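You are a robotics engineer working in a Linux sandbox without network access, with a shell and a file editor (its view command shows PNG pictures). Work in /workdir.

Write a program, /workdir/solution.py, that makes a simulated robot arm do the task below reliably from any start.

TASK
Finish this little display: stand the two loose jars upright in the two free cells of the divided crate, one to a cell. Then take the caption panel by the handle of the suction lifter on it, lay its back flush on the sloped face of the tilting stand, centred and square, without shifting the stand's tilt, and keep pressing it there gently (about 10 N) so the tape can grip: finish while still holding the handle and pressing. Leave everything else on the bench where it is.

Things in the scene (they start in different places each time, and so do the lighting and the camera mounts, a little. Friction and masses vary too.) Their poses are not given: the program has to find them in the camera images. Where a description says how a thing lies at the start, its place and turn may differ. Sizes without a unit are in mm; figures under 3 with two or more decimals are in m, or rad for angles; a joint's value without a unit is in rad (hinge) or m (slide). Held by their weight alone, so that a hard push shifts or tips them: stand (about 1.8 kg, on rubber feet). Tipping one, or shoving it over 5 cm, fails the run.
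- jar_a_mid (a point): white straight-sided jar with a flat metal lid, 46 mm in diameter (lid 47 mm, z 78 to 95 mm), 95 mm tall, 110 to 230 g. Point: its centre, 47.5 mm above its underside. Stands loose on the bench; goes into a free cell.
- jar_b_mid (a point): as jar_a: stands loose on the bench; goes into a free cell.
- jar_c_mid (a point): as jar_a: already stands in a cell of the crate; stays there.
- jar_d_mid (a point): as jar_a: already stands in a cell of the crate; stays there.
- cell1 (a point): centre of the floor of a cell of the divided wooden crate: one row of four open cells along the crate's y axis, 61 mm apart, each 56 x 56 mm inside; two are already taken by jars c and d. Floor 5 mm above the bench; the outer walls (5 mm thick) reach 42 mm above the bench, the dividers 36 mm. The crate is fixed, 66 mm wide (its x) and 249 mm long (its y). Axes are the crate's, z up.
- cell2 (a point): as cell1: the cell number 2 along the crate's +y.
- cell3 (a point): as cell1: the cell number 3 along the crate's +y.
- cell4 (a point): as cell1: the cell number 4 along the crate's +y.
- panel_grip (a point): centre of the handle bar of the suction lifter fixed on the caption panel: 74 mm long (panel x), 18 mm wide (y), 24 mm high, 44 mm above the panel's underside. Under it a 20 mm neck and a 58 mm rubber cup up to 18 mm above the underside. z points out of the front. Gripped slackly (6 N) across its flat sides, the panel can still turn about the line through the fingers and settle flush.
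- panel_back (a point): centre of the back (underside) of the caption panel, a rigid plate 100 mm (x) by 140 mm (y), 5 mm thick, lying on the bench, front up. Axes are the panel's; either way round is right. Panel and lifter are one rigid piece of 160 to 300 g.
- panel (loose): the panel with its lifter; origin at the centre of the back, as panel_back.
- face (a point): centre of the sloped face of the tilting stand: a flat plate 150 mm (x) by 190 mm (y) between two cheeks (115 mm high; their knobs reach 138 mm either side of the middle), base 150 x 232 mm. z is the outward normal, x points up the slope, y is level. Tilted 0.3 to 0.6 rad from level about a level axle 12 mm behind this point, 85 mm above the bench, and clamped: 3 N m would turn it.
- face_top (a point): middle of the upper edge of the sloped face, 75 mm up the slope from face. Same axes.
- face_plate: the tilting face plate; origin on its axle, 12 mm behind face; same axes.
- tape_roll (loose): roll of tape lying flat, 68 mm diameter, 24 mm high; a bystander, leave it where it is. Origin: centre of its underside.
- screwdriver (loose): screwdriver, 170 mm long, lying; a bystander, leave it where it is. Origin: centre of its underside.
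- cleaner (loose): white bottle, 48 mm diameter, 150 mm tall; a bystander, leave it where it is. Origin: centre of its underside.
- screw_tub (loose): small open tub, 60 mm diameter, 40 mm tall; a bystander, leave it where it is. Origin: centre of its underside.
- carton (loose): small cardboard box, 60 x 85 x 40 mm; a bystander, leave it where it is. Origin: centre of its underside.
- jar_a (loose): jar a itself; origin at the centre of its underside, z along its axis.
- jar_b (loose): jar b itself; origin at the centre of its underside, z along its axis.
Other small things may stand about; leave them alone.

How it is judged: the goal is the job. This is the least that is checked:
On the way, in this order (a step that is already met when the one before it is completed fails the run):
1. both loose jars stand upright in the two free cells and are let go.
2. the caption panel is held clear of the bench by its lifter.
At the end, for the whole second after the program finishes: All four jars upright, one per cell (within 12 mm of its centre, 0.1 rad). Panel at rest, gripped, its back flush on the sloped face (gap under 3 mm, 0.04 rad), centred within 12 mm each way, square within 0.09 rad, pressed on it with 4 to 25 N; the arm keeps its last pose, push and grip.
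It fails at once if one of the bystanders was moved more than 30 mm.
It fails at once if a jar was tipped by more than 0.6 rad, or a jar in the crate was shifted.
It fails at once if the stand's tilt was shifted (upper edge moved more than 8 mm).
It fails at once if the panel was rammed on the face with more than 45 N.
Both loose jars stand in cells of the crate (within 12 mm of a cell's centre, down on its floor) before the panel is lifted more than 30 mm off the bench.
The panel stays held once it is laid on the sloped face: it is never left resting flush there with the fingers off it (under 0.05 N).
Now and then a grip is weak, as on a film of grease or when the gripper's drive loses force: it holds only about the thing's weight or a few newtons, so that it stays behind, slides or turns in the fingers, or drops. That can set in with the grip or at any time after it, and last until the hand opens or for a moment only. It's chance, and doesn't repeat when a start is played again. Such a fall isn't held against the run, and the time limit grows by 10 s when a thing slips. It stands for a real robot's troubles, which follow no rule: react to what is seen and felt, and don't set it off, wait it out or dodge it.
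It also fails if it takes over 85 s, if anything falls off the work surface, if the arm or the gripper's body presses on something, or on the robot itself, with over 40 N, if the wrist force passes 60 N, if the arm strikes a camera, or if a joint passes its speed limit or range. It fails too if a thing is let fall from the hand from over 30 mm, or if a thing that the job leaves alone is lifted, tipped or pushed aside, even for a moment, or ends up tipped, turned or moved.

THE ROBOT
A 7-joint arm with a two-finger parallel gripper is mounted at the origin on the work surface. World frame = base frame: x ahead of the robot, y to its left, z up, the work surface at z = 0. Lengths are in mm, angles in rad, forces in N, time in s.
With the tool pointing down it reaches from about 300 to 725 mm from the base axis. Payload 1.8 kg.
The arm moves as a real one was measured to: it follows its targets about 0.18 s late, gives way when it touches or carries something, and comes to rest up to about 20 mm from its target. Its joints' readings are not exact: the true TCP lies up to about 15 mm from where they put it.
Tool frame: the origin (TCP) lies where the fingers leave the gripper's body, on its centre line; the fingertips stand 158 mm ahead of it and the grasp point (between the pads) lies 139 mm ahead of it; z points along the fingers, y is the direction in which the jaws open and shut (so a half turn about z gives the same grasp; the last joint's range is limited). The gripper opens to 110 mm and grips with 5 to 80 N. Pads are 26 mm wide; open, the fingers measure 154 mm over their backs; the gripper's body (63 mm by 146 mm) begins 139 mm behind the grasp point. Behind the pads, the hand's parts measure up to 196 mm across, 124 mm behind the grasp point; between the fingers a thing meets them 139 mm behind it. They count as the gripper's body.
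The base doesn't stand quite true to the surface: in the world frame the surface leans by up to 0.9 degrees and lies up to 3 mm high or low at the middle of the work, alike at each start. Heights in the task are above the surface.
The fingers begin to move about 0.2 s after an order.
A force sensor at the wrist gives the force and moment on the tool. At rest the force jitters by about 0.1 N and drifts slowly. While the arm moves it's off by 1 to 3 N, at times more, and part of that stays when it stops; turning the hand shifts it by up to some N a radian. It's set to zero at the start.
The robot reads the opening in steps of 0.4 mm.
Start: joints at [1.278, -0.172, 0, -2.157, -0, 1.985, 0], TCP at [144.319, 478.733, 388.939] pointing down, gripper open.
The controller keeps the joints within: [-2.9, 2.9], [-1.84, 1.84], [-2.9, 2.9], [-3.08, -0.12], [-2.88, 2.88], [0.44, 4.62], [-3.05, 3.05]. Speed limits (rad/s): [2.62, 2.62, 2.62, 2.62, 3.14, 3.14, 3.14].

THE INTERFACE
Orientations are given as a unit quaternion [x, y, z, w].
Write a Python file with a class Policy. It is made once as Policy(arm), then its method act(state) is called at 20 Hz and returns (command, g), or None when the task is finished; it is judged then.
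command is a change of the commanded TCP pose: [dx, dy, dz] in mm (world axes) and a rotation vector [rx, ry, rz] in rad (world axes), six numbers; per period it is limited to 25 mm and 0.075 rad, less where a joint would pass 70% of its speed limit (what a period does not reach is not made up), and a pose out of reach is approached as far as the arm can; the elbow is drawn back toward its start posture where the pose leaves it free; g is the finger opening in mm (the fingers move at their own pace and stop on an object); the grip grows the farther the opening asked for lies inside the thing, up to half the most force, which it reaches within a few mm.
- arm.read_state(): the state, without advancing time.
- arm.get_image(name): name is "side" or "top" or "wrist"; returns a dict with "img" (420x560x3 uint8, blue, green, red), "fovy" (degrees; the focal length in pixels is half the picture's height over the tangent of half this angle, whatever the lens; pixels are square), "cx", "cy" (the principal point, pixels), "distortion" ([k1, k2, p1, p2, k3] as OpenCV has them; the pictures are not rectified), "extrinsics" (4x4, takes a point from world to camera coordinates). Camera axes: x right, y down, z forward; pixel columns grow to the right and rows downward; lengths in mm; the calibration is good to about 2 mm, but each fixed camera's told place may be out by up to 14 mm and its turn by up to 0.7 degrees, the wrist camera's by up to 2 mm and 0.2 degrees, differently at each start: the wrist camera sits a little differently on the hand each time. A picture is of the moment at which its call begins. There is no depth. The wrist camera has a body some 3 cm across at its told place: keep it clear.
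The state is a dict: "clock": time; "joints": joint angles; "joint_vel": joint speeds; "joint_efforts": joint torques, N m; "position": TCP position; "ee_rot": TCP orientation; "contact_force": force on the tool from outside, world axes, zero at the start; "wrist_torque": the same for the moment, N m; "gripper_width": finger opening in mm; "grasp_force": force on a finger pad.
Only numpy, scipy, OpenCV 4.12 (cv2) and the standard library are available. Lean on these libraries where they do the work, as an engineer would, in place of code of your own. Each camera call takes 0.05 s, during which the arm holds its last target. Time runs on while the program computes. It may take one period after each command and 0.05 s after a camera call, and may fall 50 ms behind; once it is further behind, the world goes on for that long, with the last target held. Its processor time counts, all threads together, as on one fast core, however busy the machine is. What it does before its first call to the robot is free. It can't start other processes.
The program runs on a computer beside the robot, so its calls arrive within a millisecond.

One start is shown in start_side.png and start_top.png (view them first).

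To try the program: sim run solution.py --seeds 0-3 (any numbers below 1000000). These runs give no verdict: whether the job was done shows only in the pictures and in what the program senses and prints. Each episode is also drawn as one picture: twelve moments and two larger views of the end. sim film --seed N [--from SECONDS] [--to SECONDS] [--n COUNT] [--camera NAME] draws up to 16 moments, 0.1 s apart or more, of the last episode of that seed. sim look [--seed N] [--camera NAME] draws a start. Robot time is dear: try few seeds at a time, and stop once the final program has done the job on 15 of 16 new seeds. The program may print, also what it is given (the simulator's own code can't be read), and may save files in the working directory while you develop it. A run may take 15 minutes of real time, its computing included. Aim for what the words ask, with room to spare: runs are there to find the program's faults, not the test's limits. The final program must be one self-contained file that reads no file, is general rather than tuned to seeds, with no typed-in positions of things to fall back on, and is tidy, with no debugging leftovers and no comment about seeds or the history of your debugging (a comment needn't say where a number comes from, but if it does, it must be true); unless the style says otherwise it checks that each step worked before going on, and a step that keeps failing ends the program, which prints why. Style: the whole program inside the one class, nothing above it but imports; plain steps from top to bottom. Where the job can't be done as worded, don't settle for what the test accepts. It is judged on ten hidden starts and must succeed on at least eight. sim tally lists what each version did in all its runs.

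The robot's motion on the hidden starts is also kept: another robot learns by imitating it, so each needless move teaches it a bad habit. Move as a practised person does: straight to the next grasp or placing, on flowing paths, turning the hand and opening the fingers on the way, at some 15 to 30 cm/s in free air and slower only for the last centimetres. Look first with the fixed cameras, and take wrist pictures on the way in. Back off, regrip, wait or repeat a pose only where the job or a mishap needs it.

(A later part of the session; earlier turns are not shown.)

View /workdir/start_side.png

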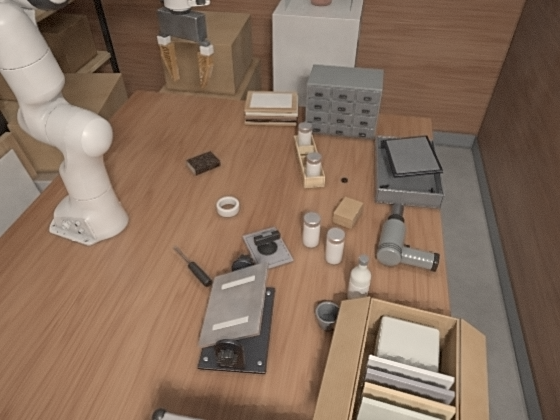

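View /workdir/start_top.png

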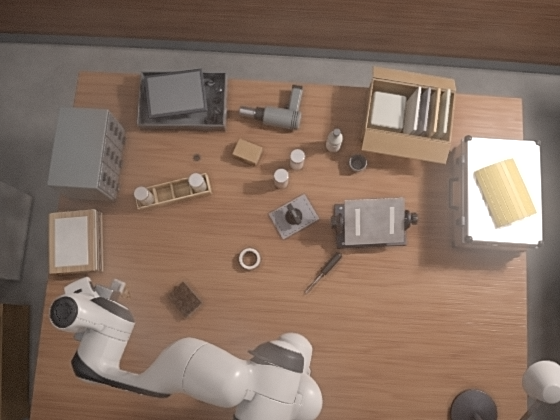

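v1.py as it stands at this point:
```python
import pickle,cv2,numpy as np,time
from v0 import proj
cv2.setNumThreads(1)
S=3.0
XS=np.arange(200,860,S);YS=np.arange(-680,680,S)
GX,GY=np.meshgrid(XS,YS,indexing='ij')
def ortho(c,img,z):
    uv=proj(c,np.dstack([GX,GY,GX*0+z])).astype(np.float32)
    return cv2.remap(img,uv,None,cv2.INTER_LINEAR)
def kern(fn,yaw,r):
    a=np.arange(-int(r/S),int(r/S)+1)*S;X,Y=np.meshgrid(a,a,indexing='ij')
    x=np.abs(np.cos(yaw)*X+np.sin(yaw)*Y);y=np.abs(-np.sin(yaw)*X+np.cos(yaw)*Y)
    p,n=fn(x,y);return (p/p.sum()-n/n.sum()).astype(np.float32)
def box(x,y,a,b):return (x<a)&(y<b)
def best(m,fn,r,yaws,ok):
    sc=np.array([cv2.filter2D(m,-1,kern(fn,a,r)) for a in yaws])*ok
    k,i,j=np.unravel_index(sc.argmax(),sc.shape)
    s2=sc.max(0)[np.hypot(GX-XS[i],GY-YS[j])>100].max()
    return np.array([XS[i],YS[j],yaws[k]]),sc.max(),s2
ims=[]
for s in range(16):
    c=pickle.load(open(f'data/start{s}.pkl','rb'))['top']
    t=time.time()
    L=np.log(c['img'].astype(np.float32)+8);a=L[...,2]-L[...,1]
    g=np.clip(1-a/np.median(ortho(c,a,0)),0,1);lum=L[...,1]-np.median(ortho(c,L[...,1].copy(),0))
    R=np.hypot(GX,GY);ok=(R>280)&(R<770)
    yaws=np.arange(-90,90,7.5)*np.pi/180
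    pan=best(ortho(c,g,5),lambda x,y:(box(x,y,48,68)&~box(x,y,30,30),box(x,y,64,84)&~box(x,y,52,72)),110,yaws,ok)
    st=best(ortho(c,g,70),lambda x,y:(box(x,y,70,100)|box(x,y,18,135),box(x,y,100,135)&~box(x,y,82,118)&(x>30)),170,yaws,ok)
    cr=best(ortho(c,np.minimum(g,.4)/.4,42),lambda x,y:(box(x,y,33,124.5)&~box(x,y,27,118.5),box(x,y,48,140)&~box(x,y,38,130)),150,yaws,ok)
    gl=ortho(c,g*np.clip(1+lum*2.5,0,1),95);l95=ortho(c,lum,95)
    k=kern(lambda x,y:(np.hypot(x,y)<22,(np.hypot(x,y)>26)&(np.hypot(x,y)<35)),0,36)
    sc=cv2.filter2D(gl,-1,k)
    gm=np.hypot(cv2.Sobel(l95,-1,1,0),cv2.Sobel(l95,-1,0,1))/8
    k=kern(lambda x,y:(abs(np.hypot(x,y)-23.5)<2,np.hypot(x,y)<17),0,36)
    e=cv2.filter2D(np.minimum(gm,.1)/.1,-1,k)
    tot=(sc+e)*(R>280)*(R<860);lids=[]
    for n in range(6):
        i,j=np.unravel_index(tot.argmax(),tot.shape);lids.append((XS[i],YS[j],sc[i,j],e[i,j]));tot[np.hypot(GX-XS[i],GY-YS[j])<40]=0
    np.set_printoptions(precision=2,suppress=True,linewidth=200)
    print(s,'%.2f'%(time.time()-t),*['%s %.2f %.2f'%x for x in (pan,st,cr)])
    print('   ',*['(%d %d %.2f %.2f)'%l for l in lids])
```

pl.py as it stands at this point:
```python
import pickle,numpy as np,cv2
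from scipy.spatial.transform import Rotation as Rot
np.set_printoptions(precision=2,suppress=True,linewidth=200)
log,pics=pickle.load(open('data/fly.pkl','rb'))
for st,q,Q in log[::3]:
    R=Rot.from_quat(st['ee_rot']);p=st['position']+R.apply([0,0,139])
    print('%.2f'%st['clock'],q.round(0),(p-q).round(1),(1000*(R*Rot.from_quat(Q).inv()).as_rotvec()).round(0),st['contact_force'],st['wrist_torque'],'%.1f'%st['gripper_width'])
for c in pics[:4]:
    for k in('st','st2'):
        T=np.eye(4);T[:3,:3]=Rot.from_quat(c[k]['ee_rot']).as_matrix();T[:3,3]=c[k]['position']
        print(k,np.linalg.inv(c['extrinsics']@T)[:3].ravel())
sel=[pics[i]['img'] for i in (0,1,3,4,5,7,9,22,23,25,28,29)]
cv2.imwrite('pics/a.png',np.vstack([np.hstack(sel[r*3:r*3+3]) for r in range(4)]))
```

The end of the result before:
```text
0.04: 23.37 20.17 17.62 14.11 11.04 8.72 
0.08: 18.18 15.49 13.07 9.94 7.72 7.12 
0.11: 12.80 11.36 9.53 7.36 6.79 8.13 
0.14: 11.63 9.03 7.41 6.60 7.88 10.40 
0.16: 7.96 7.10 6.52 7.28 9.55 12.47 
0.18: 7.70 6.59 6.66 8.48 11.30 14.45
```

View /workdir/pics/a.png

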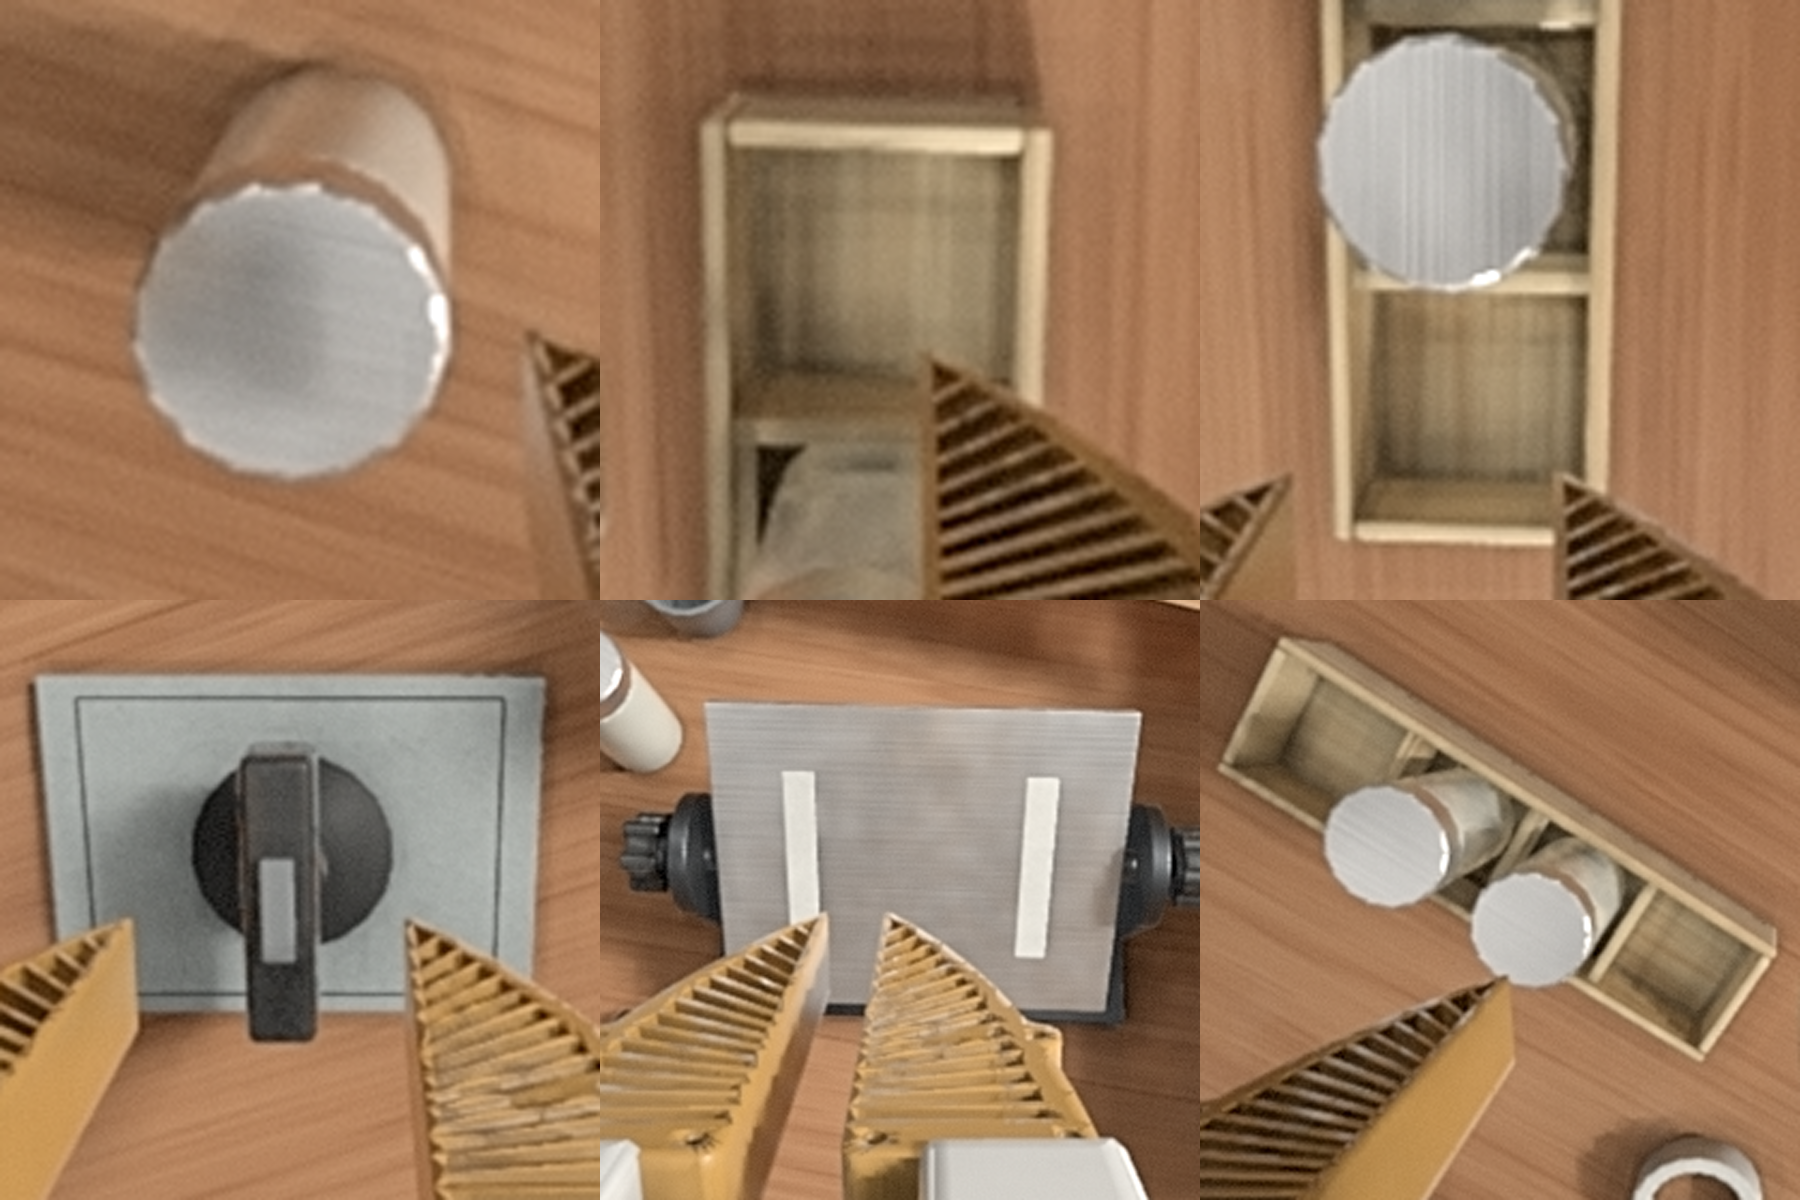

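```bash
cd /workdir; python3 - <<'E'
import numpy as np
def fk(q):
    a=[0,0,0,.0825,-.0825,0,.088];d=[.333,0,.316,0,.384,0,.107];al=[0,-1,1,1,-1,1,1];T=np.eye(4)
    for i in range(7):
        c,s=np.cos(q[i]),np.sin(q[i]);A=al[i]*np.pi/2;ca,sa=np.cos(A),np.sin(A)
        T=T@np.array([[c,-s,0,a[i]],[s*ca,c*ca,-sa,-sa*d[i]],[s*sa,c*sa,ca,ca*d[i]],[0,0,0,1]])
    return T
z=fk([1.278,-.172,0,-2.157,0,1.985,0])[:3,3]*1000;print(z)
off=z[2]-388.939+139+107
for g in (67,150,190,230,260):
    h=g+off-333;print(g,[round(np.sqrt(L*L-h*h)+88) for L in (719.3,705)])
E
cat > solution.py <<'E'
import itertools
from collections import deque
from types import SimpleNamespace

import cv2
import numpy as np
from scipy.optimize import least_squares
from scipy.spatial.transform import Rotation


class Policy:
    """Stands two jars in the crate, then presses the caption panel on the stand.

    A pose is [x, y, z, yaw, pitch, roll] (mm, rad) of a frame whose z points up.
    The hand's frame lies at the grasp point, with y along the jaws and x toward the wrist camera.
    """

    PERIOD = 0.05
    LAG = 0.2                       # the arm follows its targets this late
    BLEND = 0.4                     # paths are averaged over this time, which rounds their corners
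    FAST, NEAR, SLOW, TURN = 260.0, 150.0, 45.0, 1.2
    GRASP_AHEAD = 139.0
    JAR_HEIGHT, JAR_GRIP, JAR_OPEN = 95.0, 68.0, 76.0
    HANDLE_GRIP, HANDLE_OPEN = 46.0, 50.0
    CELL_Y = (-91.5, -30.5, 30.5, 91.5)
    CELL_FLOOR, RIM = 5.0, 42.0
    TRAVEL = 190.0                  # hand height at which the fingertips clear all that stands about
    PRESS = 10.0
    TRIES = 4

    def __init__(self, arm):
        cv2.setNumThreads(1)
        self.arm = arm
        self.state = None
        self.held = None
        self.opening = 110.0
        self.steps = self.run()

    def act(self, state):
        self.state = state
        try:
            return next(self.steps, None)
        except RuntimeError as why:
            print("Stopped:", why)
            return None

    # ------------------------------------------------------------------ the job

    def run(self):
        self.survey()
        self.start_motion()
        for jar, cell in self.plan_order():
            yield from self.pick_jar(jar)
            yield from self.place_jar(jar, cell)
        yield from self.pick_panel()
        yield from self.press_panel()
        print("Done")

    def plan_order(self):
        """The pairing of jars and free cells that gives the shortest way."""
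        def length(plan):
            stops = [self.hand()]
            for jar, cell in plan:
                stops += [jar.pose, self.cell_pose(cell)]
            stops = np.array(stops + [self.panel.pose])[:, :2]
            return np.linalg.norm(np.diff(stops, axis=0), axis=1).sum()
        return min((list(zip(jars, cells)) for jars in itertools.permutations(self.loose)
                    for cells in itertools.permutations(self.free)), key=length)

    def pick_jar(self, jar):
        yaw = self.jar_yaw(jar)
        yield from self.pick(jar, lambda: np.r_[jar.pose[:2], jar.pose[2] + self.JAR_GRIP, yaw, 0, 0],
                             self.JAR_OPEN, 46.0, 55.0)

    def pick_panel(self):
        yield from self.pick(self.panel, lambda: self.shifted(self.panel.pose, self.HANDLE_GRIP),
                             self.HANDLE_OPEN, 18.0, 38.0)

    def pick(self, thing, grasp, opening, width, mouth):
        """Fly over a thing, come down around it and close the fingers."""
        self.watched = [thing]
        yield from self.move(self.raised(self.lead, self.TRAVEL), self.FAST)
        self.opening = opening
        yield from self.move(lambda: self.raised(grasp(), self.TRAVEL), self.FAST)
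        yield from self.move(lambda: self.shifted(grasp(), mouth), self.NEAR)
        yield from self.line_up(grasp, 5.0)
        if not thing.seen:
            raise RuntimeError(f"the wrist camera does not find the {thing.name}")
        self.watched = []
        yield from self.move(grasp, 0.7 * self.NEAR)
        yield from self.wait(lambda: self.hand()[2] < grasp()[2] + 7, 1.5)
        self.opening = width - 12
        yield from self.wait(lambda: self.state["grasp_force"] > 15, 1.2)
        self.take(thing)

    def take(self, thing):
        inside = self.between(self.hand(), thing.pose)
        inside[[1, 3, 5]] = 0
        self.held = self.thing(thing.name, inside, thing.edges, [2, 2, 3, .02, .03, .01], 6)
        if thing.name == "jar":
            self.held.cov[3:, 3:] = np.eye(3) * 1e-8

    def place_jar(self, jar, cell):
        def seat():
            return self.cell_pose(cell) - np.r_[self.rotation(self.lead).apply(self.held.pose[:3]), 0, 0, 0]
        self.watched = [self.crate]
        yield from self.move(self.raised(self.lead, 160 + self.JAR_GRIP), self.FAST)
        yield from self.move(lambda: self.shifted(seat(), 155), self.FAST)
        yield from self.move(lambda: self.shifted(seat(), self.RIM + 5), 0.8 * self.NEAR)
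        yield from self.line_up(seat, 2.5)
        self.watched = []
        goal = seat()
        yield from self.move(self.shifted(goal, 8), 0.5 * self.NEAR)
        rest = self.force()
        touched = lambda: self.force()[2] - rest[2] > 3.5
        if not (yield from self.move(self.shifted(goal, -4), self.SLOW, touched)):
            yield from self.wait(touched, 0.6)
        self.halt()
        self.opening = 68.0
        jar.pose = self.joined(self.hand(), self.held.pose)
        self.held = None
        self.filled.append(cell)
        yield from self.wait(lambda: self.state["gripper_width"] > 50, 1.0)

    def press_panel(self):
        def seat():
            return self.joined(self.face.pose, self.between(self.held.pose, np.zeros(6)))
        self.watched = [self.face]
        yield from self.move(self.raised(self.lead, self.TRAVEL + 25), self.FAST)
        yield from self.move(lambda: self.shifted(seat(), 90), self.FAST)
        yield from self.move(lambda: self.shifted(seat(), 14), 0.6 * self.NEAR)
        yield from self.line_up(seat, 3.0)
        self.watched = []
        goal = seat()
        normal = self.rotation(self.face.pose).apply([0, 0, 1])
        rest = self.force()
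        push = lambda: (self.force() - rest) @ normal
        yield from self.move(self.shifted(goal, -15), 0.5 * self.SLOW, lambda: push() > 4)
        self.halt()
        self.trimming = False
        for _ in range(50):
            self.lead[:3] -= normal * np.clip(0.8 * (self.PRESS - push()), -12, 12) * self.PERIOD
            yield from self.tick()
        self.watched = [self.face]
        self.look()

    def cell_pose(self, cell):
        pose = self.joined(self.crate.pose, [0, self.CELL_Y[cell], self.CELL_FLOOR, 0, 0, 0])
        return np.r_[pose[:3], self.crate.pose[3] + self.crate_turn, 0, 0]

    def jar_yaw(self, jar):
        """A turn of the hand on the way to the crate's at which both fingers have room."""
        now, then = self.lead[3], self.cell_pose(0)[3]
        blocked = self.clutter.copy()
        for other in self.loose:
            if other is jar or other.seen:
                blocked[self.outline(self.top, [self.cylinder(other.first, 33)]) > 0] = 0
        room = cv2.distanceTransform(1 - self.flat(self.top, blocked, 75), cv2.DIST_L2, 5) * self.STEP
        yaws = np.arctan2(jar.pose[1], jar.pose[0]) + np.arange(-2.4, 2.4, 0.05)
        across = np.c_[-np.sin(yaws), np.cos(yaws)]
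        fingers = jar.first[:2] + np.array([-58, -42, 42, 58])[:, None, None] * across
        index = np.rint((fingers - self.grid[0, 0]) / self.STEP).astype(int)
        free = room[index[..., 0], index[..., 1]].min(axis=0)
        cost = abs(yaws - now) + abs(yaws - then) + 0.3 * abs(yaws - (now + then) / 2) + 0.15 * np.maximum(0, 38 - free)
        return yaws[cost.argmin()]

    # ------------------------------------------------------------------ motion

    def start_motion(self):
        self.state = self.arm.read_state()
        self.lead = np.zeros(6)
        self.lead = self.hand()
        self.trail = deque([np.r_[self.state["clock"] - self.PERIOD, self.lead]], 40)
        self.sent = self.state["position"].copy(), Rotation.from_quat(self.state["ee_rot"])
        self.trim = np.zeros(6)
        self.trimming = True
        self.forces = deque([self.state["contact_force"]], 3)
        self.watched = []
        self.looked = self.state["clock"]

    def hand(self):
        turn = Rotation.from_quat(self.state["ee_rot"])
        angles = (turn * Rotation.from_rotvec([np.pi, 0, 0])).as_euler("ZYX")
        angles[0] += 2 * np.pi * np.round((self.lead[3] - angles[0]) / (2 * np.pi))
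        return np.r_[self.state["position"] + turn.apply([0, 0, self.GRASP_AHEAD]), angles]

    def force(self):
        return np.mean(self.forces, axis=0)

    def path(self, when):
        """The lead's trail, smoothed."""
        trail = np.array(self.trail)
        times = when - np.linspace(0, self.BLEND, 17)
        return np.array([np.interp(times, trail[:, 0], column).mean() for column in trail.T[1:]])

    def tick(self):
        """Send one command: the smoothed path, plus a trim for the arm's sag and friction."""
        now = self.state["clock"]
        elapsed = now - self.trail[-1][0]
        self.trail.append(np.r_[now, self.lead])
        target, due = self.path(now), self.path(now - self.LAG)
        if self.trimming:
            rate = (target - due) / self.LAG
            level = np.hypot(*rate[:2])
            pace = np.r_[level / 70, level / 70, rate[2] / 50, np.hypot(rate[3:] / 0.3, level / 150)]
            self.trim += 2.8 * min(elapsed, 0.1) * (due - self.hand()) / (1 + pace ** 2)
        target += self.trim
        turn = self.rotation(target) * Rotation.from_rotvec([np.pi, 0, 0])
        step = target[:3] - turn.apply([0, 0, self.GRASP_AHEAD]) - self.sent[0]
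        twist = (turn * self.sent[1].inv()).as_rotvec()
        share = 1 / max(1, np.linalg.norm(step) / 22, np.linalg.norm(twist) / 0.074)
        self.sent = self.sent[0] + share * step, Rotation.from_rotvec(share * twist) * self.sent[1]
        yield share * np.r_[step, twist], self.opening
        self.forces.append(self.state["contact_force"])
        if self.watched and self.state["clock"] > self.looked + 0.29:
            self.look()

    def move(self, goal, speed, stop=None):
        """Run the lead to a pose, or to what a function gives. True if `stop` cut it short."""
        while not (stop and stop()):
            gap = (goal() if callable(goal) else goal) - self.lead
            needed = max(np.linalg.norm(gap[:3]) / speed, np.linalg.norm(gap[3:]) / self.TURN)
            if needed < 0.01:
                return False
            elapsed = min(self.state["clock"] - self.trail[-1][0], 2 * self.PERIOD)
            self.lead = self.lead + gap * min(1, elapsed / needed)
            yield from self.tick()
        return True

    def wait(self, done, limit):
        end = self.state["clock"] + limit
        while not done():
            if self.state["clock"] > end:
                return False
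            yield from self.tick()
        return True

    def line_up(self, goal, tolerance):
        """Hold the descent until the hand is on the goal's axis."""
        def lined():
            off = self.between(goal(), self.hand())
            self.lead = self.shifted(goal(), self.between(goal(), self.lead)[2])
            return np.hypot(*off[:2]) < tolerance and np.abs(off[3:]).max() < 0.04
        return (yield from self.wait(lined, 2.0))

    def halt(self):
        """Stop where the arm is due now, dropping the rest of the path."""
        self.lead = self.path(self.state["clock"] - self.LAG)
        self.trail = deque([np.r_[self.trail[-1][0], self.lead]], 40)

    # ------------------------------------------------------------------ poses

    @staticmethod
    def rotation(pose):
        return Rotation.from_euler("ZYX", pose[3:])

    def points(self, pose, local):
        return local @ self.rotation(pose).as_matrix().T + pose[:3]

    def joined(self, outer, inner):
        angles = (self.rotation(outer) * self.rotation(inner)).as_euler("ZYX")
        angles[0] += 2 * np.pi * np.round((outer[3] + inner[3] - angles[0]) / (2 * np.pi))
        return np.r_[self.points(outer, np.asarray(inner[:3], float)), angles]

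    def between(self, frame, pose):
        back = self.rotation(frame).inv()
        return np.r_[back.apply(pose[:3] - frame[:3]), (back * self.rotation(pose)).as_euler("ZYX")]

    def shifted(self, pose, height):
        return np.r_[self.points(pose, np.array([0, 0, height])), pose[3:]]

    @staticmethod
    def raised(pose, height):
        return np.r_[pose[:2], max(pose[2], height), pose[3:]]

    # ------------------------------------------------------------------ pictures

    def picture(self, name):
        shot = self.arm.get_image(name)
        _, green, red = cv2.split(shot["img"].astype(np.float32))
        return SimpleNamespace(
            red=red, green=green, view=shot["extrinsics"], lens=shot["distortion"][0],
            focal=len(red) / 2 / np.tan(np.radians(shot["fovy"]) / 2), centre=np.array([shot["cx"], shot["cy"]]),
            # dark on the red-brown bench, lit or in shadow; bright on grey, white and pale wood
            pale=cv2.GaussianBlur(green - 1.5 * (red - green), None, 0.7))

    @staticmethod
    def project(picture, points):
        local = points @ picture.view[:3, :3].T + picture.view[:3, 3]
        ray = local[..., :2] / np.maximum(local[..., 2:], 10)
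        spread = np.minimum(ray[..., :1] ** 2 + ray[..., 1:] ** 2, 1.5)
        return ray * (1 + picture.lens * spread) * picture.focal + picture.centre

    @staticmethod
    def sample(image, pixels):
        return cv2.remap(image, pixels.astype(np.float32), None, cv2.INTER_LINEAR)

    def flat(self, picture, image, height):
        """The image mapped onto the level plane at a height."""
        return self.sample(image, self.project(picture, np.dstack([self.grid, np.full(self.grid.shape[:2], height)])))

    def outline(self, picture, solids):
        """Mask of what convex solids, given by their corners, cover in a picture."""
        mask = np.zeros(picture.red.shape, np.uint8)
        for corners in solids:
            cv2.fillConvexPoly(mask, cv2.convexHull(self.project(picture, corners).astype(np.int32)), 1)
        return mask

    def cylinder(self, pose, radius):
        turn = np.linspace(0, 2 * np.pi, 16, endpoint=False)
        return self.points(pose, np.array([[radius * np.cos(a), radius * np.sin(a), z]
                                           for a in turn for z in (0, self.JAR_HEIGHT)]))

    def block(self, pose, xs, ys, zs):
        return self.points(pose, np.array(list(itertools.product(xs, ys, zs)), float))

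    # ------------------------------------------------------------------ first look

    STEP = 3.0

    def survey(self):
        """Find everything in the top picture, and the stand's tilt in the side picture."""
        self.top = top = self.picture("top")
        self.grid = np.dstack(np.meshgrid(np.arange(150, 860, self.STEP), np.arange(-700, 700, self.STEP), indexing="ij"))
        radius = np.linalg.norm(self.grid, axis=2)
        self.reachable = (radius > 270) & (radius < 780)
        redness = np.log((top.red + 8) / (top.green + 8))
        grey = np.clip(1 - redness / np.median(self.flat(top, redness, 0)), 0, 1)
        light = np.log(top.green + 8)
        light -= np.median(self.flat(top, light, 0))
        self.clutter = cv2.medianBlur((grey > 0.3).astype(np.uint8), 3)

        def box(x, y, half_x, half_y):
            return (x < half_x) & (y < half_y)
        panel = self.match(self.flat(top, grey, 5), 110, "panel", lambda x, y: (
            box(x, y, 48, 68) & ~box(x, y, 30, 30), box(x, y, 64, 84) & ~box(x, y, 52, 72)))
        stand = self.match(self.flat(top, grey, 80), 170, "stand", lambda x, y: (
            box(x, y, 70, 100) | box(x, y, 18, 135), box(x, y, 100, 135) & ~box(x, y, 82, 118) & (x > 30)))
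        crate = self.match(self.flat(top, np.minimum(grey / 0.4, 1), self.RIM), 150, "crate", lambda x, y: (
            box(x, y, 33, 124.5) & ~box(x, y, 27, 118.5), box(x, y, 48, 140) & ~box(x, y, 38, 130)))
        jars = [self.thing("jar", lid, self.lid_edges(), [4, 4, .1, 1e-4, 1e-4, 1e-4], 4)
                for lid in self.find_lids(grey, light)]
        self.panel = self.thing("panel", panel, self.box_edges(50, 70, 5), [4, 4, .1, .1, 1e-4, 1e-4], 6)
        self.crate = self.thing("crate", crate, self.crate_edges(), [4, 4, .1, .1, 1e-4, 1e-4], 6)
        self.face = self.thing("stand", stand + [0, 0, 96, 0, -0.45, 0], self.box_edges(75, 95, 0),
                               [6, 6, .1, .1, .01, 1e-4], 12)
        for thing in jars + [self.panel, self.crate, self.face]:
            self.fit(top, thing, turns=[[a, 0] for a in (-.07, 0, .07)] if thing.name != "jar" else None)

        # the side camera's told place is off as well, so only the tilt is taken from it
        tilted = self.thing("stand", self.face.pose, self.face.edges, [10, 10, 3, .01, .1, .005], 36)
        if self.fit(self.picture("side"), tilted, turns=[[0, a] for a in np.linspace(-.15, .15, 7)]):
            self.face.pose[4] = tilted.pose[4]

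        self.filled, self.loose = [], []
        for jar in jars:
            x, y = self.between(self.crate.pose, jar.pose)[:2]
            if abs(x) < 25 and abs(y) < 115:
                self.filled.append(int(np.abs(np.array(self.CELL_Y) - y).argmin()))
            else:
                self.loose.append(jar)
        self.free = [cell for cell in range(4) if cell not in self.filled]
        if len(self.loose) != 2 or len(self.free) != 2:
            raise RuntimeError("did not find two loose jars and two free cells")
        # the jaws lie across the crate, with the wrist camera ahead on the way there
        way = self.crate.pose[:3] - np.mean([jar.pose[:3] for jar in self.loose], axis=0)
        self.crate_turn = np.copysign(np.pi / 2, self.rotation(self.crate.pose).apply([0, 1, 0]) @ way)

        for thing in self.loose + [self.panel, self.crate, self.face]:
            thing.first = thing.pose.copy()
            thing.doubt = 42
            thing.cov = np.diag(np.square([10, 10, 8, .03, .015, .015]))
        self.face.cov[4, 4] = 0.05 ** 2
        for jar in self.loose:
            jar.cov[3:, 3:] = np.eye(3) * 1e-8
        self.lead = np.zeros(6)

    def contrast(self, image, size, yaw, shape):
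        """Everywhere, the image's mean over a shape less that over its surround."""
        span = np.arange(-(size // self.STEP), size // self.STEP + 1) * self.STEP
        x, y = np.meshgrid(span, span, indexing="ij")
        inside, around = shape(abs(np.cos(yaw) * x + np.sin(yaw) * y), abs(np.cos(yaw) * y - np.sin(yaw) * x))
        return cv2.filter2D(image, -1, (inside / inside.sum() - around / around.sum()).astype(np.float32))

    def match(self, image, size, name, shape):
        yaws = np.radians(np.arange(-90, 90, 7.5))
        score = np.array([self.contrast(image, size, yaw, shape) for yaw in yaws]) * self.reachable
        k, i, j = np.unravel_index(score.argmax(), score.shape)
        if score.max() < 0.45:
            raise RuntimeError(f"the top camera does not find the {name}")
        return np.r_[self.grid[i, j], 0, yaws[k], 0, 0]

    def find_lids(self, grey, light):
        """The four best discs that are pale, smooth and sharply edged."""
        pale = self.flat(self.top, grey * np.clip(1 + 2.5 * light, 0, 1), self.JAR_HEIGHT)
        light = self.flat(self.top, light, self.JAR_HEIGHT)
        edgy = np.minimum(cv2.magnitude(cv2.Sobel(light, -1, 1, 0), cv2.Sobel(light, -1, 0, 1)) / 0.8, 1)
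        score = self.contrast(pale, 36, 0, lambda x, y: (np.hypot(x, y) < 22, abs(np.hypot(x, y) - 30.5) < 4.5))
        score += self.contrast(edgy, 36, 0, lambda x, y: (abs(np.hypot(x, y) - 23.5) < 2, np.hypot(x, y) < 17))
        score *= self.reachable
        lids = []
        for _ in range(4):
            spot = self.grid[np.unravel_index(score.argmax(), score.shape)]
            lids.append(np.r_[spot, 0, 0, 0, 0])
            score[np.linalg.norm(self.grid - spot, axis=2) < 40] = 0
        return lids

    # ------------------------------------------------------------------ edge models

    @staticmethod
    def thing(name, pose, edges, sigma, doubt):
        """An estimate: its pose and covariance, how far around it to search, and its edges (point, outward normal)."""
        return SimpleNamespace(name=name, pose=np.array(pose, float), edges=edges,
                               cov=np.diag(np.square(sigma)), doubt=doubt, seen=0, eye=None)

    def lid_edges(self):
        turn = np.linspace(0, 2 * np.pi, 48, endpoint=False)
        out = np.c_[np.cos(turn), np.sin(turn), 0 * turn]
        return np.c_[23.2 * out + [0, 0, self.JAR_HEIGHT - 0.5], out]

    @staticmethod
    def box_edges(half_x, half_y, z, spacing=5):
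        along_x = np.linspace(4 - half_x, half_x - 4, int(2 * half_x / spacing))
        along_y = np.linspace(4 - half_y, half_y - 4, int(2 * half_y / spacing))
        return np.array([[s * half_x, y, z, s, 0, 0] for s in (-1, 1) for y in along_y]
                        + [[x, s * half_y, z, 0, s, 0] for s in (-1, 1) for x in along_x], float)

    def crate_edges(self):
        edges = [self.box_edges(33, 124.5, self.RIM, 7)]
        for y in self.CELL_Y:
            cell = self.box_edges(28, 28, self.RIM, 7) * [1, 1, 1, -1, -1, 1] + [0, y, 0, 0, 0, 0]
            cell[(cell[:, 4] != 0) & (abs(cell[:, 1]) < 100), 2] = 36       # the dividers are lower
            edges.append(cell)
        return np.vstack(edges)

    # ------------------------------------------------------------------ wrist pictures

    def look(self):
        """Take a wrist picture and update what is held and what is watched."""
        self.state = self.arm.read_state()
        hand = self.hand()
        self.looked = self.state["clock"]
        picture = self.picture("wrist")
        gap = self.state["gripper_width"] / 2
        solids = [self.block(hand, [-40, 30], [-100, 100], [135, 160])]
        for s in (-1, 1):
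            solids.append(np.vstack([self.block(hand, [-11, 11], [s * gap, s * (gap + 3)], [-19]),
                                     self.block(hand, [-14, 14], [s * gap, s * (gap + 24)], [30]),
                                     self.block(hand, [-14, 14], [s * gap, s * (gap + 30)], [70, 139])]))
            solids.append(self.block(hand, [-18, 18], [s * gap, s * (gap + 45)], [75, 139]))
        if self.held:
            self.held.cov += np.diag(np.square([1, .3, 2, 0, 0, 0]))
            in_hand = SimpleNamespace(**vars(picture))
            in_hand.view = picture.view @ np.r_[np.c_[self.rotation(hand).as_matrix(), hand[:3]], [[0, 0, 0, 1]]]
            self.fit(in_hand, self.held, self.outline(picture, solids))
            carried = self.joined(hand, self.held.pose)
            solids.append(self.cylinder(carried, 24.5) if self.held.name == "jar"
                          else self.block(carried, [-51, 51], [-71, 71], [0, 5]))
        for thing in self.watched:
            if thing is self.crate:
                solids += [self.cylinder(self.cell_pose(cell), 26) for cell in self.filled]
            if np.linalg.norm(thing.pose[:2] - hand[:2]) > 330:
                continue
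            if thing.seen:      # the joints' errors change as the arm moves
                moved = np.linalg.norm((hand - thing.eye) * [1, 1, 1, 150, 150, 150])
                thing.cov += np.diag(np.square(np.r_[[0.3 + 0.02 * moved] * 3,
                                                     [0 if thing.name == "jar" else 0.001 + 4e-5 * moved] * 3]))
            before = thing.pose.copy()
            if self.fit(picture, thing, self.outline(picture, solids)):
                if thing.doubt > 30:        # the top camera's error is much the same for all things
                    for other in self.loose + [self.panel, self.crate, self.face]:
                        if other is not thing:
                            other.pose[:3] += thing.pose[:3] - before[:3]
                            other.doubt = 22
                thing.seen, thing.doubt, thing.eye = thing.seen + 1, 8, hand
        self.state = self.arm.read_state()

    def fit(self, picture, thing, hidden=None, turns=None):
        """Move a thing's pose onto its edges in a picture. False, and no change, if they do not show."""
        shown = np.ones(picture.red.shape, np.uint8) if hidden is None else 1 - hidden
        shown = cv2.erode(shown, np.ones((7, 7)), borderValue=0)
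        spots, normals = thing.edges[:, :3], thing.edges[:, 3:]
        tangents = np.cross([0, 0, 1], normals)

        def seen_at(pose):
            """Pixels of the edge points, and the edges' outward normals there."""
            pixels = self.project(picture, self.points(pose, spots))
            along = self.project(picture, self.points(pose, spots + tangents)) - pixels
            across = np.c_[along[:, 1], -along[:, 0]] / (np.linalg.norm(along, axis=1, keepdims=True) + 1e-9)
            outward = self.project(picture, self.points(pose, spots + normals)) - pixels
            return pixels, across * np.sign((across * outward).sum(axis=1, keepdims=True))

        if self.sample(shown, seen_at(thing.pose)[0][None]).mean() < (0.25 if thing.doubt < 10 else 0.45):
            return False

        # search: slide the model over the picture's gradients
        slope = [cv2.Sobel(picture.pale, -1, *order, scale=1 / 8) for order in ((1, 0), (0, 1))]
        weight = shown / (cv2.magnitude(*slope) + 6)
        slope = cv2.merge([part * weight for part in slope])
        span = np.arange(-thing.doubt, thing.doubt + 1, 2.0 if thing.doubt < 30 else 3.0)
        slides = np.array([[x, y, 0] for x in span for y in span])
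        some = slice(None, None, 1 + len(spots) // 90)
        best = -np.inf
        for turn in turns or [[0, 0]]:
            trial = thing.pose + np.r_[0, 0, 0, turn, 0]
            found = self.sample(slope, self.project(picture, self.points(trial, spots[some]) + slides[:, None]))
            score = -np.einsum("spk,pk->s", found, seen_at(trial)[1][some])
            score *= 1 - 0.1 * (slides ** 2).sum(axis=1) / thing.doubt ** 2
            if score.max() > best:
                best, pose = score.max(), trial + np.r_[slides[score.argmax()], 0, 0, 0]

        # refine: least squares on the nearest strong edges, with the last estimate as a prior
        prior = np.linalg.cholesky(np.linalg.inv(thing.cov)).T
        for reach in (4.0, 2.5):
            pixels, across = seen_at(pose)
            offsets = np.arange(-reach - 1, reach + 1.1, 0.25)
            profile = self.sample(picture.pale, pixels[:, None] + offsets[:, None] * across[:, None])
            drop = profile[:, :-4] - profile[:, 4:]
            peak = drop.argmax(axis=1)
            visible = self.sample(shown, pixels[None])[0] > 0
            use = visible & (drop.max(axis=1) > 4) & (peak > 0) & (peak < drop.shape[1] - 1)
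            if use.sum() < 14:
                return False
            targets = (pixels + offsets[peak + 2, None] * across)[use]

            def misfit(trial):
                return ((self.project(picture, self.points(trial, spots[use])) - targets) * across[use]).sum(axis=1)

            def residuals(trial):
                off = misfit(trial)
                return np.r_[0.8 * off / (1 + (off / 0.8) ** 2) ** 0.25, prior @ (trial - thing.pose)]
            result = least_squares(residuals, pose, method="lm", x_scale=[1, 1, 1, .01, .01, .01], xtol=1e-4, ftol=1e-3)
            pose = result.x
        good = (abs(misfit(pose)) < 1.0).sum()
        self.note(picture, thing, pose, shown, good, visible.sum())
        if good < max(14, 0.55 * visible.sum()):
            return False
        thing.pose, thing.cov = pose, np.linalg.inv(result.jac.T @ result.jac)
        return True

    def note(self, *a):
        pass
E
cat > off0.py <<'E'
import pickle,time,numpy as np,cv2,sys
from solution import Policy
np.set_printoptions(precision=2,suppress=True,linewidth=200)
class Arm:
    def __init__(s,d):s.d=d
    def get_image(s,n):return s.d[n]
    def read_state(s):return s.d['st']
ims=[]
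for s in range(16):
    d=pickle.load(open(f'data/start{s}.pkl','rb'));P=Policy(Arm(d));P.state=d['st'];q=[]
    K=3;im={k:cv2.resize(d[k]['img'],None,fx=K,fy=K,interpolation=cv2.INTER_CUBIC) for k in('top','side')}
    def note(pic,th,pose,shown,good,vis):
        q.append('%s %d/%d'%(th.name,good,vis))
        for u in P.project(pic,P.points(pose,th.edges[:,:3])):cv2.circle(im['top' if pic is P.top else 'side'],tuple(((u+.5)*K).astype(int)),1,(0,255,0),-1)
        if pic is not P.top: q.append(str(pose-P.face.pose));c=(P.project(pic,pose[:3])*K).astype(int);ims.append(cv2.getRectSubPix(im['side'],(400,400),tuple(map(float,c))))
    P.note=note;t=time.time();P.survey();print(s,'%.2f'%(time.time()-t),*q,P.face.pose[4].round(2),P.filled)
    if s<4:cv2.imwrite(f'pics/t{s}.png',im['top'][330:850,330:1330])
cv2.imwrite('pics/a.png',np.vstack([np.hstack(ims[r*4:r*4+4]) for r in range(4)]))
cv2.imwrite('pics/b.png',np.vstack([np.hstack([cv2.imread(f'pics/t{r*2+k}.png') for k in range(2)]) for r in range(2)]))
E
OMP_NUM_THREADS=1 python3 off0.py
```

View /workdir/pics/a.png

View /workdir/pics/b.png

```text
[144.29488277 478.65241889 472.43588714]
67 [804, 790]
150 [792, 778]
190 [783, 768]
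230 [771, 756]
260 [760, 745]
0 0.43 jar 46/48 jar 48/48 jar 48/48 jar 46/48 panel 96/96 crate 167/216 stand 121/136 stand 118/136 [-2.48 -2.28  2.84  0.02 -0.12  0.01] -0.58 [2, 1]
1 0.44 jar 46/48 jar 47/48 jar 45/48 jar 41/48 panel 92/96 crate 176/216 stand 120/136 stand 73/136 [21.87 -3.67 -0.98  0.01  0.02  0.  ] -0.44 [0, 2]
2 0.42 jar 44/48 jar 46/48 jar 43/48 jar 45/48 panel 86/96 crate 165/216 stand 133/136 stand 107/136 [ 7.71  1.56  2.38  0.02 -0.02  0.  ] -0.48 [3, 0]
3 0.41 jar 46/48 jar 48/48 jar 43/48 jar 46/48 panel 93/96 crate 162/216 stand 121/136 stand 58/136 [ 26.92 -17.39  -3.36  -0.     0.02  -0.  ] -0.43 [0, 1]
4 0.42 jar 47/48 jar 48/48 jar 46/48 jar 45/48 panel 85/96 crate 151/216 stand 131/136 stand 93/136 [ 14.97 -12.28  -0.58  -0.    -0.01   0.  ] -0.47 [3, 2]
5 0.43 jar 45/48 jar 44/48 jar 40/48 jar 43/48 panel 96/96 crate 132/216 stand 97/136 stand 86/136 [-3.54 -2.85 -0.55  0.   -0.18 -0.  ] -0.64 [1, 0]
6 0.43 jar 48/48 jar 46/48 jar 45/48 jar 48/48 panel 93/96 crate 158/216 stand 119/136 stand 122/136 [ 2.48 20.47  0.81 -0.01  0.12 -0.  ] -0.32 [0, 2]
7 0.43 jar 48/48 jar 48/48 jar 45/48 jar 48/48 panel 96/96 crate 145/216 stand 135/136 stand 60/136 [-4.89 -4.5  -1.37 -0.02 -0.03 -0.  ] -0.45 [0, 1]
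8 0.44 jar 48/48 jar 48/48 jar 45/48 jar 46/48 panel 95/96 crate 158/216 stand 131/136 stand 121/136 [-0.24 -2.51  1.58 -0.    0.01  0.  ] -0.44 [0, 2]
9 0.44 jar 48/48 jar 46/48 jar 40/48 jar 27/48 panel 92/96 crate 142/216 stand 129/136 stand 79/136 [-20.02  -6.21  -1.79  -0.    -0.05  -0.  ] -0.5 [0, 2]
10 0.45 jar 48/48 jar 48/48 jar 48/48 jar 47/48 panel 94/96 crate 167/216 stand 87/136 stand 83/136 [ 8.92  5.64  2.3   0.02 -0.11  0.01] -0.58 [3, 2]
11 0.42 jar 46/48 jar 45/48 jar 44/48 jar 43/48 panel 96/96 crate 152/216 stand 134/136 stand 86/136 [24.32 -3.43  2.    0.01  0.01  0.  ] -0.44 [3, 2]
12 0.42 jar 45/48 jar 47/48 jar 39/48 jar 40/48 panel 96/96 crate 152/216 stand 123/136 stand 67/136 [-10.49 -21.92  -2.42   0.    -0.14  -0.  ] -0.46 [0, 1]
13 0.42 jar 44/48 jar 47/48 jar 46/48 jar 45/48 panel 96/96 crate 152/216 stand 102/136 stand 69/136 [-21.63 -13.98  -1.66  -0.    -0.16  -0.  ] -0.46 [0, 2]
14 0.42 jar 48/48 jar 45/48 jar 45/48 jar 44/48 panel 96/96 crate 172/216 stand 134/136 stand 82/136 [ -1.08 -29.21  -5.15  -0.    -0.09  -0.  ] -0.54 [0, 1]
15 0.42 jar 48/48 jar 48/48 jar 48/48 jar 36/48 panel 95/96 crate 172/216 stand 106/136 stand 66/136 [ 3.93 -3.65  0.28  0.02 -0.1   0.  ] -0.46 [3, 2]
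```

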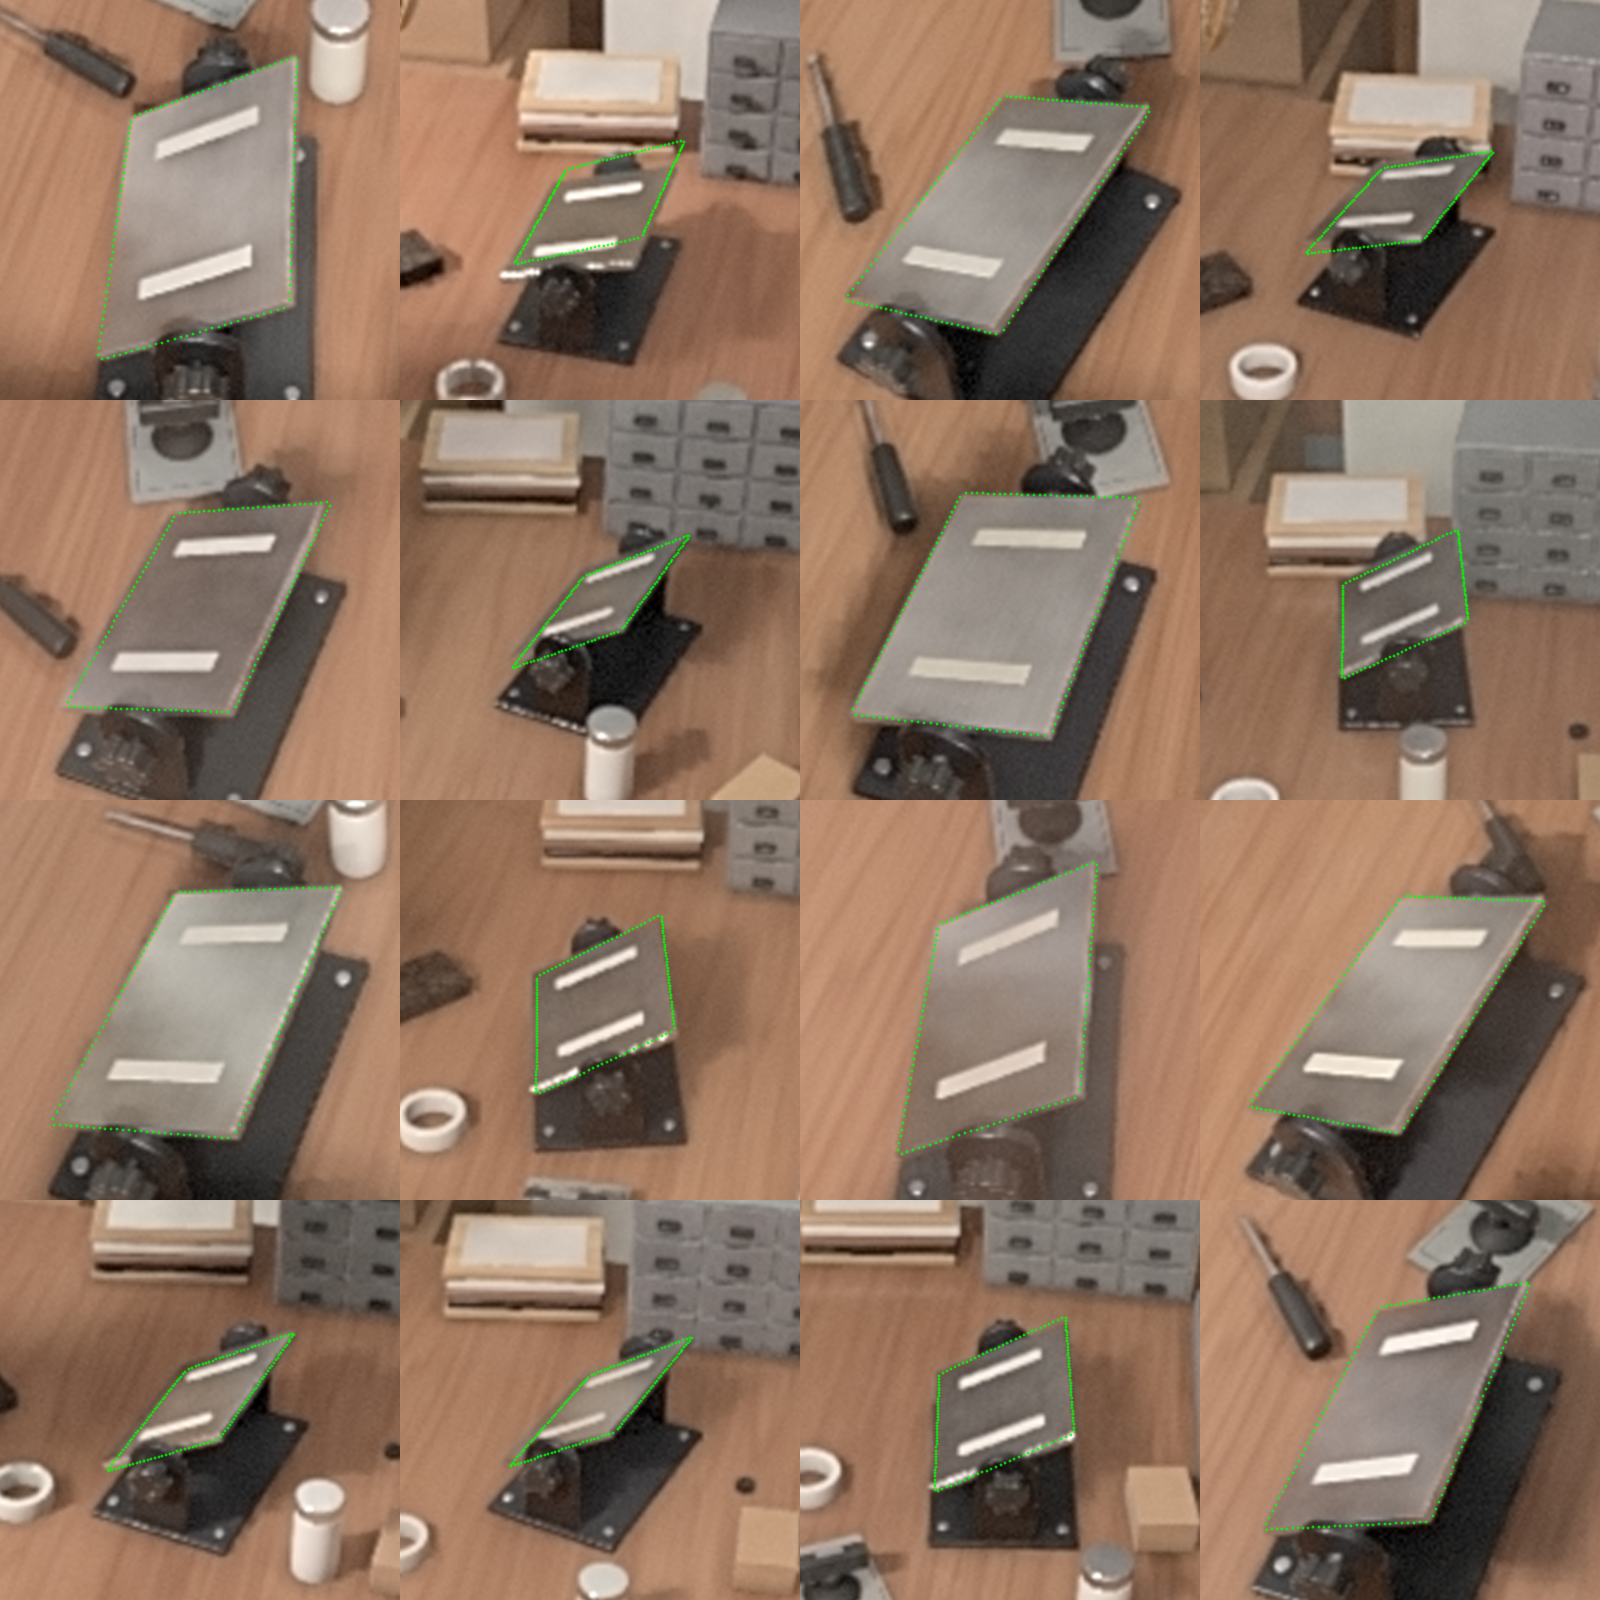

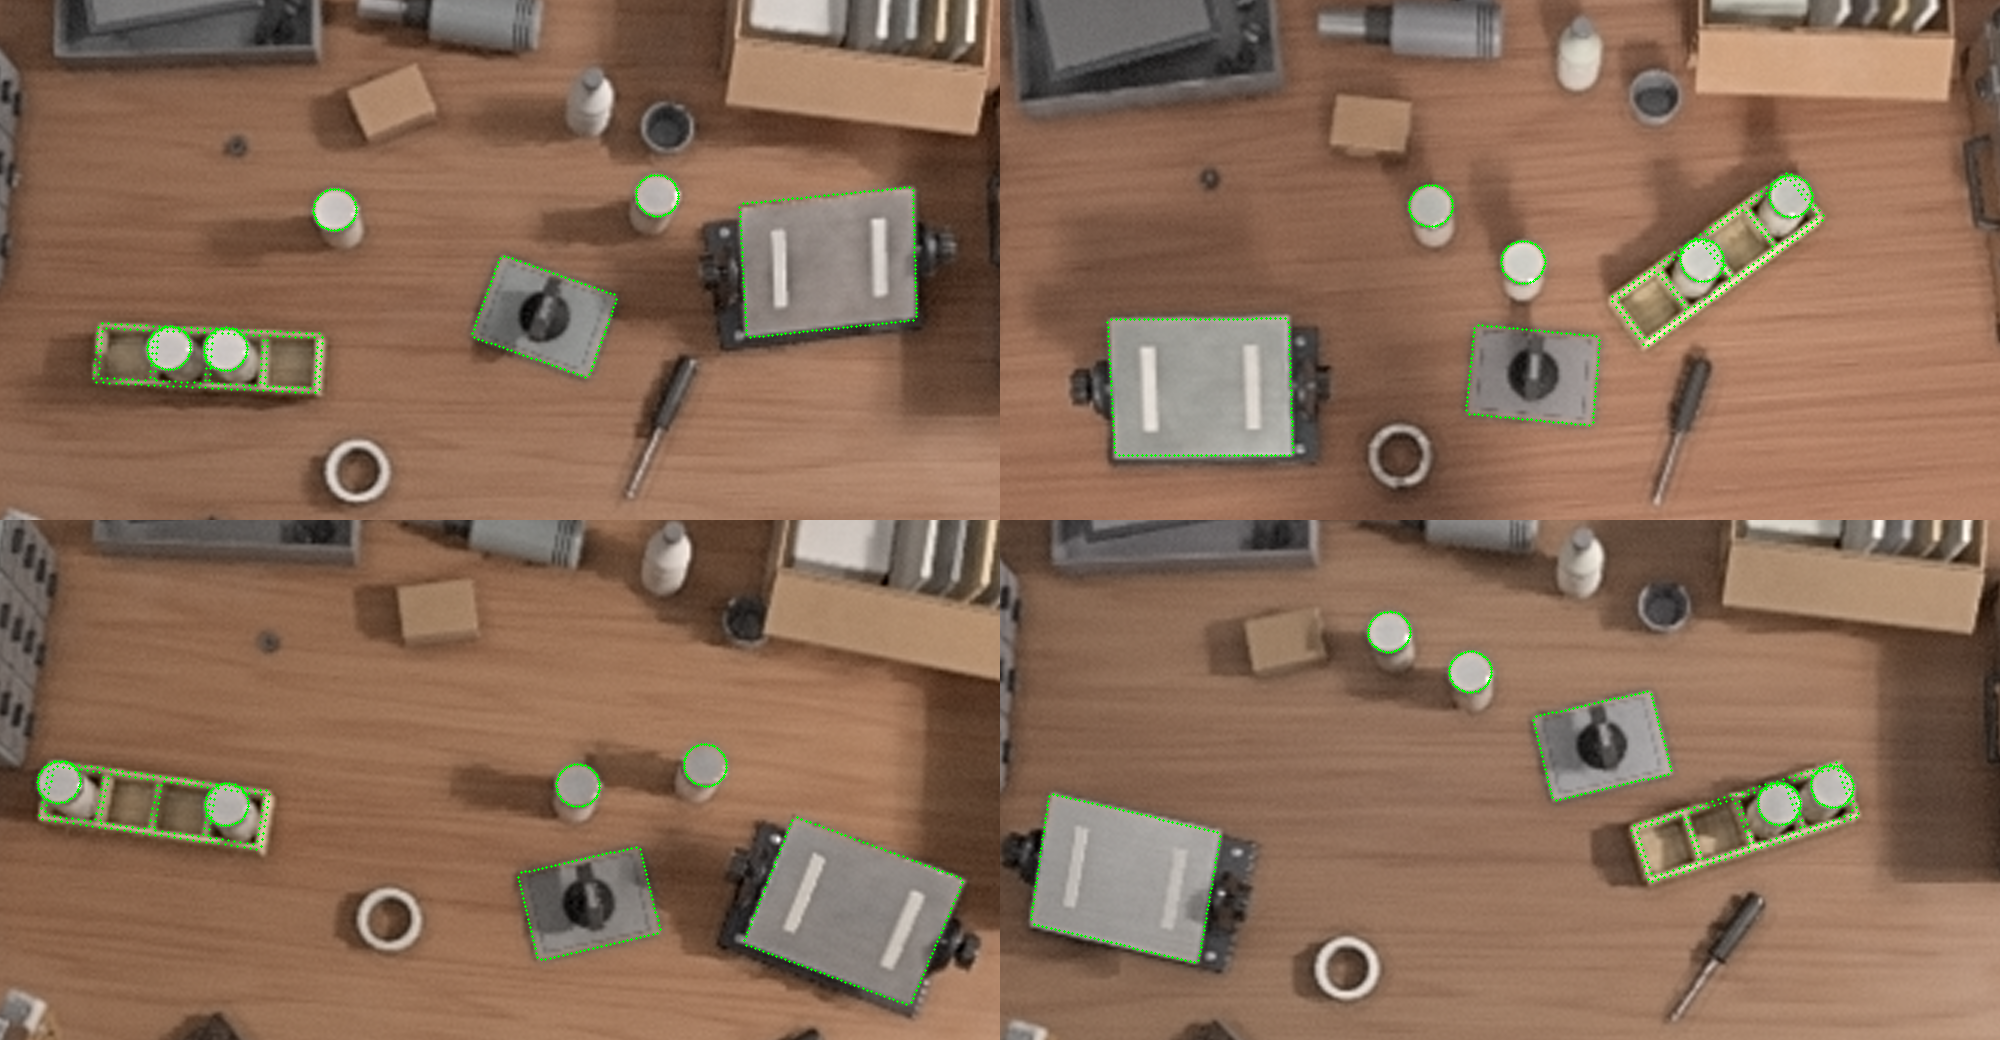

